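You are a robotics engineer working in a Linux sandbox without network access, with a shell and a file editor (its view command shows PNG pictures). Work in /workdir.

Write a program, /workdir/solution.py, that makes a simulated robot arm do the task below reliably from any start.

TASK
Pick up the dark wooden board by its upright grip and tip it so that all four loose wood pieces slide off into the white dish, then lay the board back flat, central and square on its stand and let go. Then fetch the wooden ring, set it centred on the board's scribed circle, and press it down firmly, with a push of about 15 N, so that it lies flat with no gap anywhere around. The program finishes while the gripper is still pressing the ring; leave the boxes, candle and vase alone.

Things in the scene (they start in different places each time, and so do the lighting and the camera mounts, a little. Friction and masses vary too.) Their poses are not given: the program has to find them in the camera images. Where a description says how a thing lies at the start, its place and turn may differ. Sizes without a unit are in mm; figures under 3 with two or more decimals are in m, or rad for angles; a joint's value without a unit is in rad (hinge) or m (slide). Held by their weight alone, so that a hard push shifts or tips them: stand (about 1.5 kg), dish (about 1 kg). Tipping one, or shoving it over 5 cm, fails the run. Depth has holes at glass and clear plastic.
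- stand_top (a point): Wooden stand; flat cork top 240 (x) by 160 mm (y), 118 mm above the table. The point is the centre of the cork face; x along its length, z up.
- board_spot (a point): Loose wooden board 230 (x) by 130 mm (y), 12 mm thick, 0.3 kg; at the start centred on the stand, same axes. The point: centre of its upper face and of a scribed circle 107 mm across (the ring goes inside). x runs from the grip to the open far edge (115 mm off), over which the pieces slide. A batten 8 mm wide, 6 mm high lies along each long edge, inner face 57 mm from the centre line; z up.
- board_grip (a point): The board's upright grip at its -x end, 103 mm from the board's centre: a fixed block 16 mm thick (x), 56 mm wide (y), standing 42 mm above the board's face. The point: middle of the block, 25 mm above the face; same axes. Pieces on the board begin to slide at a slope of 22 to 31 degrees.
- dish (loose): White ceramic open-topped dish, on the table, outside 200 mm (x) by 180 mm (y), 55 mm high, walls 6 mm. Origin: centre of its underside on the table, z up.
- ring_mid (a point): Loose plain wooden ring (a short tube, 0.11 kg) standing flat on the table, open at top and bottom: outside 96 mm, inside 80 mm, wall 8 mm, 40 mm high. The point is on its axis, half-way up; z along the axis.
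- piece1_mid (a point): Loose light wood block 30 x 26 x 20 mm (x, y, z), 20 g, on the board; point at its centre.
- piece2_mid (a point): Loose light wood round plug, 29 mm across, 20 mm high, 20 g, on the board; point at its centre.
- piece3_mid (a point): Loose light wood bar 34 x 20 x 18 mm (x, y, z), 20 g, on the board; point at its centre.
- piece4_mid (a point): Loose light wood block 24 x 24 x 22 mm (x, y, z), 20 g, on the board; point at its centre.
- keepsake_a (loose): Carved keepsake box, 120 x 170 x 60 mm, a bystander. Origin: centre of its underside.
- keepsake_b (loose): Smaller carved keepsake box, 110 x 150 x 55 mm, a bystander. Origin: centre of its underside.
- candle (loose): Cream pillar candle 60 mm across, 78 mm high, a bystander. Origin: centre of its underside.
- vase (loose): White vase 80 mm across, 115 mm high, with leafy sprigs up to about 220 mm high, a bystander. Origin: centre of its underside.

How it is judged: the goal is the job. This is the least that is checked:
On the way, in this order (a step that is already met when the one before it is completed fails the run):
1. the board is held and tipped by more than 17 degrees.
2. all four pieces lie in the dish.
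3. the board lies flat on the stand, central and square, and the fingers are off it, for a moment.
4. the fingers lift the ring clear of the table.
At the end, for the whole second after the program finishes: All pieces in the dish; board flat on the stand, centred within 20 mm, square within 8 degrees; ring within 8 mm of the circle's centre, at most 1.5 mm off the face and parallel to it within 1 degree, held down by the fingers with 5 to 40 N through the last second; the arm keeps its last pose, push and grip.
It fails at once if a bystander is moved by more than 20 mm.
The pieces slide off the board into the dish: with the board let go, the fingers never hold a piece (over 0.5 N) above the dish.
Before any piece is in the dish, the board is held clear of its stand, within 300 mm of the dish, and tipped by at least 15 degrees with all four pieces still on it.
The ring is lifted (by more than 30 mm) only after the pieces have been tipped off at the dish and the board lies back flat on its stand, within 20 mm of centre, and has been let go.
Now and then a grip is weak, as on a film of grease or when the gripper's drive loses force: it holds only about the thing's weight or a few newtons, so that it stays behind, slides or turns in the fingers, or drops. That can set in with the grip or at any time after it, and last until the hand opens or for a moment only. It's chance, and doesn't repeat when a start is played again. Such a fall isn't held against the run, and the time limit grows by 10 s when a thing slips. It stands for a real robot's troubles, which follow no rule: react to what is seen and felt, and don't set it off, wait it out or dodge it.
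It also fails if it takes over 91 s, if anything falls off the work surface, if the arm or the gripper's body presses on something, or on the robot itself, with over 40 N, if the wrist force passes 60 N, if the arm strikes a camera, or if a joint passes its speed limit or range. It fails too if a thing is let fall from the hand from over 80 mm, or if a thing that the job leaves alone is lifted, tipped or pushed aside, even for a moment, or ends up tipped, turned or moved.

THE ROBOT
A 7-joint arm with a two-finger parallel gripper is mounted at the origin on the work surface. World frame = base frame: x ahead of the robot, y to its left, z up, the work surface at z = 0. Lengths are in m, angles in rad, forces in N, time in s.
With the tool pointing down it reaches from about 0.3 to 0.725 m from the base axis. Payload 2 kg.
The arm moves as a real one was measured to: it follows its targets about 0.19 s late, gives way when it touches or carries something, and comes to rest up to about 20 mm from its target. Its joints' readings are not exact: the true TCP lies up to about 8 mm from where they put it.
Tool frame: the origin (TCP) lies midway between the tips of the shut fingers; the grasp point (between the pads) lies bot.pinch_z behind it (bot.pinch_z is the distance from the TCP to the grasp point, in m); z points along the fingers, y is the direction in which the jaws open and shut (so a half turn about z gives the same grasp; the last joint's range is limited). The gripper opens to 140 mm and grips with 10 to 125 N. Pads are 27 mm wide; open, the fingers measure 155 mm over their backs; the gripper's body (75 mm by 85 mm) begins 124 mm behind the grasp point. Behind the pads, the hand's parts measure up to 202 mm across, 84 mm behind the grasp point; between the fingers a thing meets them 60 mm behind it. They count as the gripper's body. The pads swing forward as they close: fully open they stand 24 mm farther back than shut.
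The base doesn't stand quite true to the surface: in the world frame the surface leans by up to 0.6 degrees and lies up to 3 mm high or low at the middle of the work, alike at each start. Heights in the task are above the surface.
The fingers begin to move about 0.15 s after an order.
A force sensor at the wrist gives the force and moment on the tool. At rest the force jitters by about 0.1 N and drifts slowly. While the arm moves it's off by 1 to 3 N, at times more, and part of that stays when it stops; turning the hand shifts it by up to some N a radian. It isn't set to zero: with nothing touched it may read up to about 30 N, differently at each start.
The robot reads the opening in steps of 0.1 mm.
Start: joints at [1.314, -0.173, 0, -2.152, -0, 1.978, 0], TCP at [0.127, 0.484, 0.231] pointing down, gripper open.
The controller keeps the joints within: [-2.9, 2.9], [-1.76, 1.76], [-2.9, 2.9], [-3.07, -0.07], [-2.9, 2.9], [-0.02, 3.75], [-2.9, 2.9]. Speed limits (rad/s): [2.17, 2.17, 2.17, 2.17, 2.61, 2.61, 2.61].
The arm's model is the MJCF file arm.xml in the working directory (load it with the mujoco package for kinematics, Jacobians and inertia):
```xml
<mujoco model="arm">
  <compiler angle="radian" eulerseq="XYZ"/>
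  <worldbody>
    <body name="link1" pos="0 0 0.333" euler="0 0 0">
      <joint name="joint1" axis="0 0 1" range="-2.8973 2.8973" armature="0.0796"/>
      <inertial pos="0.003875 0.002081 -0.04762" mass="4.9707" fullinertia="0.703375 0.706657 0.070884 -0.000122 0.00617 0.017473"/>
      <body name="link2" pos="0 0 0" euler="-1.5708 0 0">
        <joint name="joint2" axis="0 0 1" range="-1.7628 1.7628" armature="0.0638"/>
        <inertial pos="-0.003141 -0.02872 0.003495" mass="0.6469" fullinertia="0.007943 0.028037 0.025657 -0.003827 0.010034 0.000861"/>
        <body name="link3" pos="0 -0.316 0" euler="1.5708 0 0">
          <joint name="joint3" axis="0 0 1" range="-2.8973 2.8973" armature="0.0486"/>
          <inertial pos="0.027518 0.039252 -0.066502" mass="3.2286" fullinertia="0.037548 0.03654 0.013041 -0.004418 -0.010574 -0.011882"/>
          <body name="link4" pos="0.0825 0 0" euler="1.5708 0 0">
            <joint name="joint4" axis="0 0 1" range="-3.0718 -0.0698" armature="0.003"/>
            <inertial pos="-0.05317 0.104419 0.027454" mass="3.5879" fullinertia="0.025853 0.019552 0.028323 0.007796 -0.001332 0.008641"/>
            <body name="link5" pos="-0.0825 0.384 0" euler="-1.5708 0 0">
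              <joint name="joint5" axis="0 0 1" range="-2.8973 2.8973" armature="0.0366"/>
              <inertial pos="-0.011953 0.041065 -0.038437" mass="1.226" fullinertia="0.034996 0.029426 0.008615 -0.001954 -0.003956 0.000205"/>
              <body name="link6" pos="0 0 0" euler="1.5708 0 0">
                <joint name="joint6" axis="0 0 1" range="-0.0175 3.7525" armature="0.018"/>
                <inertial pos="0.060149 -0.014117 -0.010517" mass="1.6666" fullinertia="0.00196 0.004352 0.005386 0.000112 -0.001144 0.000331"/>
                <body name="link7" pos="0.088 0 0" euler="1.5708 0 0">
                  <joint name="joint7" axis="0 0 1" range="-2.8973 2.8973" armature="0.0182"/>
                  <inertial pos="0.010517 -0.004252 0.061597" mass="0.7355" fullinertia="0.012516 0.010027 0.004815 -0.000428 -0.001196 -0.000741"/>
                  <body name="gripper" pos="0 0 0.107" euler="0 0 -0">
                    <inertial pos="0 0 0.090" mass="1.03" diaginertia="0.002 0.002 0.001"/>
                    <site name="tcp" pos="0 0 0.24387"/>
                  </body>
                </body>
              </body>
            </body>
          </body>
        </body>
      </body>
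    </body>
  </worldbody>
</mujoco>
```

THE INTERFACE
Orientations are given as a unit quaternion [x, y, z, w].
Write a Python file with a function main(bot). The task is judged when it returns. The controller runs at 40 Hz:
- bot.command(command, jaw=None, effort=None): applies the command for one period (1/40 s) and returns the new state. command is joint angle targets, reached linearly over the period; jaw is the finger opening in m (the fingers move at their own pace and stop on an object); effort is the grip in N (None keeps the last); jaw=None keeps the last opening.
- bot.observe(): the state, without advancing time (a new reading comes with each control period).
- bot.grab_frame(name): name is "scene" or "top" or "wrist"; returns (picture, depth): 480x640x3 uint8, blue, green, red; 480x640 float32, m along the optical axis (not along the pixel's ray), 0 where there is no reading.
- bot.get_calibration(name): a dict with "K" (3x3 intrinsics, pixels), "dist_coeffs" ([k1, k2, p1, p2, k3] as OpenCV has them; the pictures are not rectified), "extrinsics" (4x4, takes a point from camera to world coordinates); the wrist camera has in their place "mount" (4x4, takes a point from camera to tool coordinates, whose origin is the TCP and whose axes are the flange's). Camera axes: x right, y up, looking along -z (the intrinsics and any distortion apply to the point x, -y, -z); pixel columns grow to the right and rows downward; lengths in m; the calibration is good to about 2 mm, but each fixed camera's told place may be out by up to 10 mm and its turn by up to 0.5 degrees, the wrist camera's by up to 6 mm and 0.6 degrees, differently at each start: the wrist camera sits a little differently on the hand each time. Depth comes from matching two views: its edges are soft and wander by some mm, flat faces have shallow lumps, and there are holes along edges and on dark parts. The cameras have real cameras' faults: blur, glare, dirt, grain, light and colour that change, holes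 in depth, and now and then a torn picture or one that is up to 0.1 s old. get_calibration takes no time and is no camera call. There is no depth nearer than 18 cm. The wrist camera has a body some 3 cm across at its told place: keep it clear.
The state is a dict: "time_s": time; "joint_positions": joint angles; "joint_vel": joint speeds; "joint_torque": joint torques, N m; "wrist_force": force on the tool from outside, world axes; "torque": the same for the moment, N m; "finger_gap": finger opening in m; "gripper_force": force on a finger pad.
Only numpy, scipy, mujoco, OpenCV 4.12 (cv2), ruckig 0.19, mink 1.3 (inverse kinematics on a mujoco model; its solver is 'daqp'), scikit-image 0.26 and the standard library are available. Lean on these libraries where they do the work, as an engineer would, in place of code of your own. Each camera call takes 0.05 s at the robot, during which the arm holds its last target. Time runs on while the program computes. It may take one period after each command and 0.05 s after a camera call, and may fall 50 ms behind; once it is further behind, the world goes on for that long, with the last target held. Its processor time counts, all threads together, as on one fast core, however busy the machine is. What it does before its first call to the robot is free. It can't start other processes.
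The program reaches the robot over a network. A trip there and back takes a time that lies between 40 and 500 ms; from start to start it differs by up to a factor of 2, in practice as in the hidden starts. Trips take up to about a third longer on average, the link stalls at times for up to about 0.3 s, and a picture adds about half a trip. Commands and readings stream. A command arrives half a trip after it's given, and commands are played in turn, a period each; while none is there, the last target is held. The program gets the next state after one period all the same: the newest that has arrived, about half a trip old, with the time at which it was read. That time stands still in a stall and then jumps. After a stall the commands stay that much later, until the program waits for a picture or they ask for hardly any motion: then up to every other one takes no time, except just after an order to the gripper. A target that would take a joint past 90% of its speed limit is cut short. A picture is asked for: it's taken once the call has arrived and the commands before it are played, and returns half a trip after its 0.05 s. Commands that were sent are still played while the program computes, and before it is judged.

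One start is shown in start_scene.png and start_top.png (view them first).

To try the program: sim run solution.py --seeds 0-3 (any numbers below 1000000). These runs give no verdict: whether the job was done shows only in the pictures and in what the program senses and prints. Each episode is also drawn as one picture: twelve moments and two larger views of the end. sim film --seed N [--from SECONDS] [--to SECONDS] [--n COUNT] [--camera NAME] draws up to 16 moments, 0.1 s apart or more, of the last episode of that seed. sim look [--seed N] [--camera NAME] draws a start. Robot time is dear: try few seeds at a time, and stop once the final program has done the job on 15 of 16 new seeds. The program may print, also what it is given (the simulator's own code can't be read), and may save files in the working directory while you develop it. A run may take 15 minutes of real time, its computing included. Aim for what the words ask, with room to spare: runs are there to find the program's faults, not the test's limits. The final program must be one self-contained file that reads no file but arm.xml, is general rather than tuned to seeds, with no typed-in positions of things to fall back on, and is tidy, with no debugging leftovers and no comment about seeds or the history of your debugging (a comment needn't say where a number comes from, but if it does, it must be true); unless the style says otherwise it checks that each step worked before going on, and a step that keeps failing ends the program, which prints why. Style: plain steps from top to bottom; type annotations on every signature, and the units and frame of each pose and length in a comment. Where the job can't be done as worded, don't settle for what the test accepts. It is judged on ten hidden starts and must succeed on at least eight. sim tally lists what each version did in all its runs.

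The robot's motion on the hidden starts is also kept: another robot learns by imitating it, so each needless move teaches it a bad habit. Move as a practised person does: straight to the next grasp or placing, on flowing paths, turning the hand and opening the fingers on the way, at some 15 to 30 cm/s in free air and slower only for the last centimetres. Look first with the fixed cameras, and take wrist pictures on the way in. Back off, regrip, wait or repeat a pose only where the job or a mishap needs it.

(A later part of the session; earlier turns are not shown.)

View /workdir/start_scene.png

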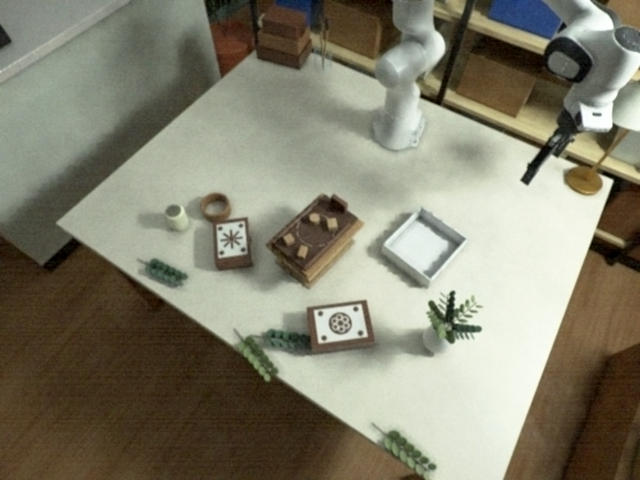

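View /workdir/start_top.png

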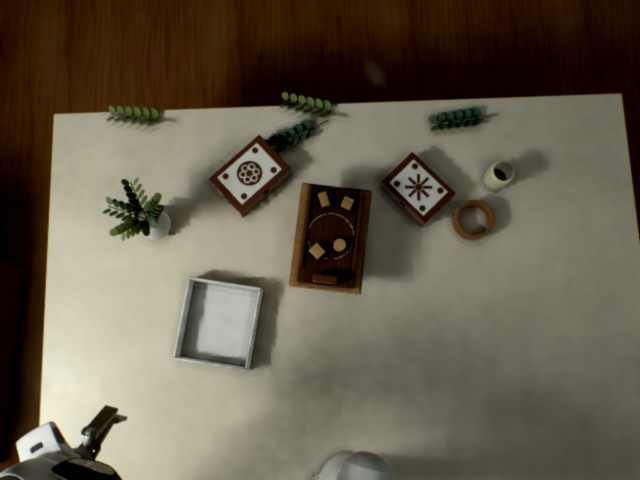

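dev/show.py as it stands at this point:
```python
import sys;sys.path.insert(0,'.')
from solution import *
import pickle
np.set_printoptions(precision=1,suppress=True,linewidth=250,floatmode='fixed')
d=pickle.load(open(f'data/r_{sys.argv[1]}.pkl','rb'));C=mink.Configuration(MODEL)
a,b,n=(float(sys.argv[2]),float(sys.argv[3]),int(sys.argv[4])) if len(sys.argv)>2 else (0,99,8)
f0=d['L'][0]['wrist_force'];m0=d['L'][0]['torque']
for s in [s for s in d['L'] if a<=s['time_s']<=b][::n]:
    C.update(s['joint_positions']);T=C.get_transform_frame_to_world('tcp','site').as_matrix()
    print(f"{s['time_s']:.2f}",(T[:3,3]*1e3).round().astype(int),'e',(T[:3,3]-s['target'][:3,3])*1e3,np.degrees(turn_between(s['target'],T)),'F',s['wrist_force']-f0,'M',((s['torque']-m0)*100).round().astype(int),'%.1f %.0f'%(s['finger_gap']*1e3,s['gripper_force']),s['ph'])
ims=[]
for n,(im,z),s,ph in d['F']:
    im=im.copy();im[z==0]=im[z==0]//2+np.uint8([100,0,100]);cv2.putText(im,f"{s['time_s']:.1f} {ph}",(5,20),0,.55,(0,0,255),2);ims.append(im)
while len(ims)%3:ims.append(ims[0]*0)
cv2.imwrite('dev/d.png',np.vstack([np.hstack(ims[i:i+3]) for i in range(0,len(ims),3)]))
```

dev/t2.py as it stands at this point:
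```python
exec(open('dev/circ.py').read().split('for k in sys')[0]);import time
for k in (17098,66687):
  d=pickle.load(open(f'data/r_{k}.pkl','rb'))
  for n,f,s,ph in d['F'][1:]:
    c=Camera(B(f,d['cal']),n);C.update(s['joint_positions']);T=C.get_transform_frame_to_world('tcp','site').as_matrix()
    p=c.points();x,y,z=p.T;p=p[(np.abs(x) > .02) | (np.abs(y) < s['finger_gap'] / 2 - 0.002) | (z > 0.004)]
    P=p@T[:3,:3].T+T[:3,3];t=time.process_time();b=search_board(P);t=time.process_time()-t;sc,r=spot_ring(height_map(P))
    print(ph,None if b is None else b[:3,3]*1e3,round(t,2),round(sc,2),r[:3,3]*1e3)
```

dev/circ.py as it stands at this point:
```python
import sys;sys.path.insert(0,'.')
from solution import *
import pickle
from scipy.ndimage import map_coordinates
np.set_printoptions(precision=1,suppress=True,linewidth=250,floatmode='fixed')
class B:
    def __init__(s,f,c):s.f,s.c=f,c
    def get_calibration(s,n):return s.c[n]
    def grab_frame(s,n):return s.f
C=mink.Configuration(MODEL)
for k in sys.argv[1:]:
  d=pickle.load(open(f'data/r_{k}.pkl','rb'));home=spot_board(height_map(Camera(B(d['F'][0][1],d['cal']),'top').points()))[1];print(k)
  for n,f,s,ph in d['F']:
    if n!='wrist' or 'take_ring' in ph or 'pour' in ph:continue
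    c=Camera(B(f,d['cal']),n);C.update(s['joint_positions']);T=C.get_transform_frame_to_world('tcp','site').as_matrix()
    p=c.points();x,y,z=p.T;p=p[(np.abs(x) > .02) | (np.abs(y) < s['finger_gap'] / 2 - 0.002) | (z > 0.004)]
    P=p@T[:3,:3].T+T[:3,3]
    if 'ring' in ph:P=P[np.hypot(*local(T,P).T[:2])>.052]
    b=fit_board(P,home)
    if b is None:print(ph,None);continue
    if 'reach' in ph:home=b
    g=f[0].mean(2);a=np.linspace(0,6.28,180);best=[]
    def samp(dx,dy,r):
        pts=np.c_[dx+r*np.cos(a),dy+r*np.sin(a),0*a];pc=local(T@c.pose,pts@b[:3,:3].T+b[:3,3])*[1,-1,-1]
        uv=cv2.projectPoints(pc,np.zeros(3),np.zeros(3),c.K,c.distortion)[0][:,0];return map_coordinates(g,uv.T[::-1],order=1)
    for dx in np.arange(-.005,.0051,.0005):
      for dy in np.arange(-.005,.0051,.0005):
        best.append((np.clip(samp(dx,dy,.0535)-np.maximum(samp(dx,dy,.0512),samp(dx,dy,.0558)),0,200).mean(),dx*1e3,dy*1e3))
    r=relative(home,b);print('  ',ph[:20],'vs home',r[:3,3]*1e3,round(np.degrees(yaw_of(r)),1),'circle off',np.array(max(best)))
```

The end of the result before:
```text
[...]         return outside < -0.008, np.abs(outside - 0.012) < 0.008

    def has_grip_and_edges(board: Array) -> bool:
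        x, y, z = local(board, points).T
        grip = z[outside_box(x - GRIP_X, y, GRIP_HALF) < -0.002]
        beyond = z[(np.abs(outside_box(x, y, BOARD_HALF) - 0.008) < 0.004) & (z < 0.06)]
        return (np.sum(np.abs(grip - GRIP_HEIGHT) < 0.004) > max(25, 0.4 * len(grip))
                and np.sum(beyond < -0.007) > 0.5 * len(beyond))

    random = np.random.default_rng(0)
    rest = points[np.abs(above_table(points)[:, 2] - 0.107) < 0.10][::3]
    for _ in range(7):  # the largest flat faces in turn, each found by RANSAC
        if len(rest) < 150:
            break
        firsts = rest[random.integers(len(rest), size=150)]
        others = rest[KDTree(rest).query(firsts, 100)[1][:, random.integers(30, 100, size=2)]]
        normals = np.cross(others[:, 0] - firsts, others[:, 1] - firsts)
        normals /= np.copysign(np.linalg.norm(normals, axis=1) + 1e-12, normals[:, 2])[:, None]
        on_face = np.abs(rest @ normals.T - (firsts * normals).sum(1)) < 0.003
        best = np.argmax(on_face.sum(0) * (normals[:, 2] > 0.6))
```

```bash
cd /workdir; cat > dev/t5.py <<'E'
exec(open('dev/circ.py').read().split('for k in sys')[0]);import glob
for fn in sorted(glob.glob('data/r_*')):
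  d=pickle.load(open(fn,'rb'));F=[f for f in d['F'] if f[0]=='top'];cam=lambda f:Camera(B(f[1],d['cal']),f[0])
  c=cam(F[0]);sc=survey(Cameras(c,c,c))
  for f in F[1:]:
    c=cam(f);p=c.points();w=wood_map(p,c.colours);m=(np.abs(w - 0.025) < 0.016)&sc.bare
    pl=MAP_CORNER+(np.moveaxis(np.indices(MAP_SHAPE),0,-1)+.5)*CELL;x,y=np.moveaxis((pl-sc.dish[:2,3])@sc.dish[:2,:2],-1,0);m&=outside_box(x,y,DISH_HALF)>.005
    b,n=label(binary_opening(m));print(fn,f[3],m.sum(),[(int((b==k).sum()),round(float(np.median(w[b==k]))*1e3)) for k in range(1,n+1)])
L=pickle.load(open('data/r_56493.pkl','rb'))['L'];print(sorted({round(l['gripper_force']) for l in L if 'fetch_piece/move' in l['ph']}))
E
python dev/t5.py; python dev/show.py 9225 4.8 12 4 | cut -c1-170
```

```text
data/r_37177.pkl find_pieces/points 0 []
data/r_56493.pkl points 70 [(37, 22)]
data/r_56493.pkl find_pieces/points 103 [(33, 23)]
data/r_56493.pkl gather_strays/find_pieces/points 18 []
data/r_56493.pkl find_pieces/points 16 []
data/r_67006.pkl find_pieces/points 3 []
data/r_67006.pkl find_pieces/points 4 []
data/r_74653.pkl points 11 []
data/r_74653.pkl find_pieces/points 7 []
data/r_85954.pkl points 0 []
data/r_85954.pkl find_pieces/points 2 []
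data/r_85954.pkl find_pieces/points 2 []
data/r_91277.pkl points 13 []
data/r_91277.pkl find_pieces/points 16 []
data/r_91277.pkl find_pieces/points 21 []
data/r_9225.pkl find_pieces/points 1 []
data/r_9225.pkl find_pieces/points 1 []
[0, 27]
4.80 [471  48 139] e [ 0.8 -0.0  0.3] [ 0.1  0.1 -0.1] F [-0.5 -0.1 -0.1] M [-1  3  0] 40.0 0 take_board/grip
4.80 [471  48 139] e [ 0.8 -0.0  0.3] [ 0.1  0.1 -0.1] F [-0.5 -0.1 -0.1] M [-1  3  0] 40.0 0 take_board/grip
4.80 [471  48 139] e [ 0.8 -0.0  0.3] [ 0.1  0.1 -0.1] F [-0.5 -0.1 -0.1] M [-1  3  0] 40.0 0 take_board/grip/hold
5.10 [471  48 139] e [ 0.8 -0.1  0.3] [ 0.1  0.1 -0.0] F [-0.3  0.0 -0.1] M [0 3 1] 22.3 0 take_board/grip/hold
5.21 [471  48 139] e [ 0.8 -0.1  0.2] [ 0.1  0.1 -0.0] F [-0.3  0.0 -0.2] M [1 2 1] 22.0 0 take_board/grip/hold
5.30 [471  48 139] e [ 0.7 -0.1  0.2] [ 0.1  0.1 -0.0] F [-3.7 -0.0  3.8] M [ 17 132   2] 19.3 2 take_board/grip/hold
5.41 [471  48 139] e [ 1.0 -0.1  0.3] [ 0.1  0.1 -0.0] F [-0.8  0.5 -0.5] M [10 34 -1] 13.3 82 take_board/grip/hold
5.51 [472  48 139] e [ 1.1 -0.0 -0.3] [ 0.1  0.0 -0.0] F [-0.5  0.3  3.0] M [10 29  0] 12.9 98 pour/move
5.54 [472  48 139] e [ 1.1 -0.0 -4.7] [ 0.1  0.0 -0.0] F [-0.4  0.3  2.4] M [12 23  0] 12.9 98 pour/move
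5.71 [472  48 139] e [  1.1  -0.0 -14.4] [ 0.0  0.0 -0.0] F [-0.3  0.3  2.7] M [10 26  0] 12.9 98 pour/move
5.81 [472  48 139] e [  1.0  -0.0 -25.8] [-0.1 -0.0 -0.0] F [-0.5  0.3  2.6] M [12 25  3] 12.9 98 pour/move
5.89 [472  48 140] e [  1.7  -0.3 -35.5] [-0.2 -0.2 -0.0] F [-0.5  0.1 -0.8] M [ 4 41  0] 12.9 98 pour/move
6.01 [472  48 140] e [  9.7  -6.3 -38.0] [-0.3 -0.3 -0.6] F [-0.1  0.3 -4.7] M [ 6 27  1] 12.9 97 pour/move
6.08 [471  48 143] e [ 21.8 -16.2 -37.0] [-0.4 -0.2 -1.6] F [-0.6  0.2 -5.1] M [ 5 42  0] 12.9 97 pour/move
6.22 [470  48 158] e [ 37.6 -29.1 -23.0] [-0.5 -0.1 -2.9] F [-0.8 -0.7 -4.4] M [ 8 39  2] 12.9 98 pour/move
6.31 [471  48 170] e [ 54.7 -41.9 -12.1] [-0.4 -0.1 -4.2] F [ 0.2 -0.6 -4.2] M [ 9 37  2] 12.9 98 pour/move
6.40 [469  49 178] e [ 70.1 -53.2  -4.2] [-0.2 -0.2 -5.3] F [ 1.4 -1.7 -2.0] M [-20   5  -4] 12.9 98 pour/move
6.51 [460  57 181] e [ 77.6 -58.4  -1.8] [-0.1 -0.1 -5.8] F [ 1.7 -1.6 -3.5] M [-16  16   0] 12.9 98 pour/move
6.60 [447  69 181] e [ 81.4 -59.6  -1.4] [-0.1  0.2 -6.0] F [-0.0 -0.8 -3.2] M [-8 26  0] 12.9 98 pour/move
6.71 [428  85 182] e [ 80.1 -56.1  -0.8] [-0.2  0.4 -5.8] F [ 1.0 -0.7 -3.1] M [ 7 34  2] 12.9 97 pour/move
6.81 [411  99 183] e [ 80.0 -54.8   0.0] [-0.2  0.4 -5.8] F [ 0.0 -0.1 -3.0] M [ 6 33  4] 12.9 97 pour/move
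6.90 [396 111 183] e [ 81.3 -55.7   0.8] [-0.2  0.5 -5.9] F [-0.5 -0.3 -3.2] M [ 5 32  3] 12.9 97 pour/move
7.02 [376 125 184] e [ 78.0 -53.9   1.5] [-0.2  0.4 -5.7] F [ 0.1  0.0 -4.0] M [ 1 30  2] 12.9 97 pour/move
7.10 [361 136 184] e [ 75.0 -52.2   1.9] [-0.2  0.4 -5.5] F [-0.4 -0.3 -4.3] M [ 2 31  3] 12.9 97 pour/move
7.22 [341 150 184] e [ 57.1 -39.3   2.0] [-0.2  0.4 -4.2] F [ 0.1 -1.2 -4.2] M [ 1 31  4] 12.9 97 pour/move
7.31 [325 162 184] e [ 41.2 -27.8   1.9] [-0.2  0.3 -3.0] F [ 0.5 -0.8 -3.6] M [ 1 30  3] 12.9 97 lay_board/move
7.40 [310 173 184] e [ 24.3 -15.4   2.1] [-0.2  0.3 -1.8] F [-0.3  0.5 -3.3] M [ 1 31  5] 12.9 97 lay_board/move
7.49 [294 184 184] e [ 5.8 -1.8  2.3] [-0.1  0.2 -0.4] F [-1.6  1.2 -3.1] M [21 53  7] 12.9 98 lay_board/move
7.60 [284 192 183] e [-11.9  10.9   2.3] [-0.0  0.1  0.9] F [-2.0  1.6 -3.4] M [35 62 11] 12.9 97 lay_board/move
7.72 [283 191 183] e [-27.8  21.4   2.3] [0.1 0.1 2.0] F [-0.0 -0.6 -3.6] M [ 2 33  4] 12.9 98 lay_board/move
7.81 [282 191 183] e [-46.7  35.1   2.0] [0.2 0.1 3.4] F [-0.4 -0.0 -3.4] M [ 1 39  7] 12.9 98 lay_board/move
7.92 [284 189 183] e [-63.9  47.1   1.5] [0.2 0.2 4.6] F [-1.3 -0.7 -3.3] M [ 4 56  7] 12.9 98 lay_board/move
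7.97 [287 186 183] e [-79.5  59.0   0.8] [0.4 0.1 5.9] F [-1.2 -0.5 -3.5] M [12 44  7] 12.9 98 lay_board/move
8.10 [299 177 182] e [-86.5  64.2  -0.6] [ 0.5 -0.2  6.5] F [-2.1  1.9 -3.3] M [21 62 10] 12.9 98 lay_board/move
8.21 [316 163 181] e [-87.3  63.9  -1.0] [ 0.7 -0.4  6.5] F [-2.0  0.2 -3.5] M [ 4 43  5] 12.9 98 lay_board/move
8.29 [332 150 182] e [-90.1  65.1  -0.4] [ 0.7 -0.5  6.7] F [-0.7 -0.0 -3.1] M [ 0 38  4] 12.9 98 lay_board/move
8.41 [354 132 183] e [-86.8  61.4   1.2] [ 0.5 -0.7  6.5] F [-1.4 -0.1 -3.4] M [-3 37  2] 12.9 98 lay_board/move
8.50 [371 119 183] e [-86.0  60.5   3.5] [ 0.4 -0.7  6.5] F [ 0.7 -0.8 -3.9] M [ 1 42  2] 12.9 98 lay_board/move
8.61 [390 105 184] e [-75.9  52.9   6.4] [ 0.3 -0.8  5.7] F [-1.2 -0.1 -2.2] M [ 2 43  1] 12.9 98 lay_board/move
8.71 [409  91 184] e [-61.9  42.4  13.0] [ 0.3 -0.8  4.6] F [-0.5  0.4 -3.7] M [ 4 43  2] 12.9 98 lay_board/move
8.80 [425  78 184] e [-45.1  29.7  24.2] [ 0.2 -0.8  3.3] F [-0.6 -0.8 -4.8] M [ 6 43  0] 12.9 98 lay_board/move
8.91 [445  63 183] e [-25.7  15.0  32.5] [ 0.1 -0.8  1.8] F [-0.9 -0.2 -4.1] M [-7 29  1] 12.9 98 lay_board/move
9.00 [458  54 181] e [-12.9   5.4  37.2] [ 0.1 -0.7  0.8] F [ 0.6 -0.6 -3.4] M [-14  20  -1] 12.9 98 lay_board/move
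9.12 [467  48 177] e [-3.3 -0.7 36.9] [ 0.0 -0.5  0.1] F [ 1.6 -1.5 -1.3] M [-16  21  -4] 12.9 98 lay_board/move
9.20 [470  47 169] e [-0.9 -1.1 31.0] [ 0.0 -0.4  0.0] F [ 0.1  0.6 -3.1] M [17 35  3] 12.9 98 lay_board/move
9.29 [470  47 157] e [-0.8 -1.0 20.2] [ 0.0 -0.2  0.0] F [ 0.0  0.0 -5.0] M [14 43  4] 12.9 98 lay_board/move
9.40 [470  47 147] e [-0.9 -0.9  9.5] [0.0 0.0 0.1] F [-0.4 -0.6 -4.2] M [ 2 40  0] 12.9 98 lay_board/move
9.51 [470  48 140] e [-0.6 -0.8  3.1] [-0.0  0.2  0.1] F [-0.9 -0.5 -3.4] M [ 4 31  1] 12.9 98 lay_board/hold
10.29 [470  48 136] e [-0.4 -0.8 -1.4] [-0.0  0.2  0.1] F [-0.2  0.0 -0.0] M [1 2 1] 32.0 0 take_board/move
10.40 [470  48 136] e [-0.6 -0.9 -1.6] [-0.0  0.2  0.0] F [-0.2  0.0  0.1] M [0 1 2] 32.0 0 take_board/move
10.50 [470  48 136] e [-1.4 -1.2 -2.1] [-0.0  0.2 -0.2] F [-0.1 -0.0 -0.1] M [0 1 1] 32.0 0 take_board/move
10.59 [470  48 136] e [-1.8 -1.4 -2.5] [-0.0  0.2 -0.3] F [-0.1  0.1 -0.0] M [1 2 1] 32.0 0 take_board/move
10.70 [470  48 136] e [-1.6 -1.4 -2.3] [-0.0  0.1 -0.2] F [-0.6 -0.0 -0.5] M [0 8 1] 32.0 0 take_board/grip
10.80 [472  48 137] e [-0.4 -1.2 -1.1] [-0.0  0.1 -0.1] F [-0.1 -0.2  0.5] M [-1  1  3] 32.0 0 take_board/grip
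10.89 [472  48 138] e [ 0.3 -1.2 -0.2] [-0.0  0.0 -0.1] F [-0.1 -0.1  0.2] M [1 1 1] 32.0 0 take_board/grip/hold
11.01 [473  48 138] e [ 0.7 -1.1  0.4] [-0.0 -0.0 -0.1] F [-0.1 -0.1 -0.0] M [-1  2  0] 24.3 0 take_board/grip/hold
11.09 [472  48 139] e [ 0.3 -1.2  0.6] [-0.0  0.1 -0.1] F [ 0.1 -0.4 -1.0] M [-1 -1 -1] 15.1 27 take_board/grip/hold
11.12 [472  48 139] e [ 0.4 -1.2  0.4] [-0.0  0.1 -0.1] F [-1.8 -1.1  5.8] M [-36  73  -1] 13.6 77 pour/move
11.12 [472  48 139] e [ 0.4 -1.2 -2.7] [-0.0  0.1 -0.1] F [-1.8 -1.1  5.8] M [-36  73  -1] 13.6 77 pour/move
11.41 [472  48 139] e [  0.4  -1.2 -11.4] [-0.1  0.1 -0.1] F [-0.6 -0.1  0.4] M [ 1 17 -1] 13.0 98 pour/move
11.51 [472  48 139] e [  0.4  -1.2 -23.2] [-0.1  0.1 -0.1] F [-0.5 -0.1  0.5] M [ 0 16  0] 13.0 98 pour/move
11.57 [473  48 139] e [  0.5  -1.1 -33.7] [-0.3  0.0 -0.1] F [-0.7  0.0 -2.5] M [ 1 29 -3] 12.9 97 pour/move
11.68 [474  48 140] e [  7.3  -5.4 -37.6] [-0.4 -0.2 -0.5] F [-0.1  0.1 -4.1] M [10 34  2] 12.9 97 pour/move
11.79 [473  48 144] e [ 18.6 -14.0 -35.1] [-0.5 -0.1 -1.4] F [-0.0  0.4 -5.3] M [10 39  1] 12.9 97 pour/move
11.89 [473  48 155] e [ 34.2 -26.3 -26.2] [-0.5 -0.0 -2.6] F [-0.4 -0.2 -4.7] M [ 7 40  1] 12.9 97 pour/move
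```

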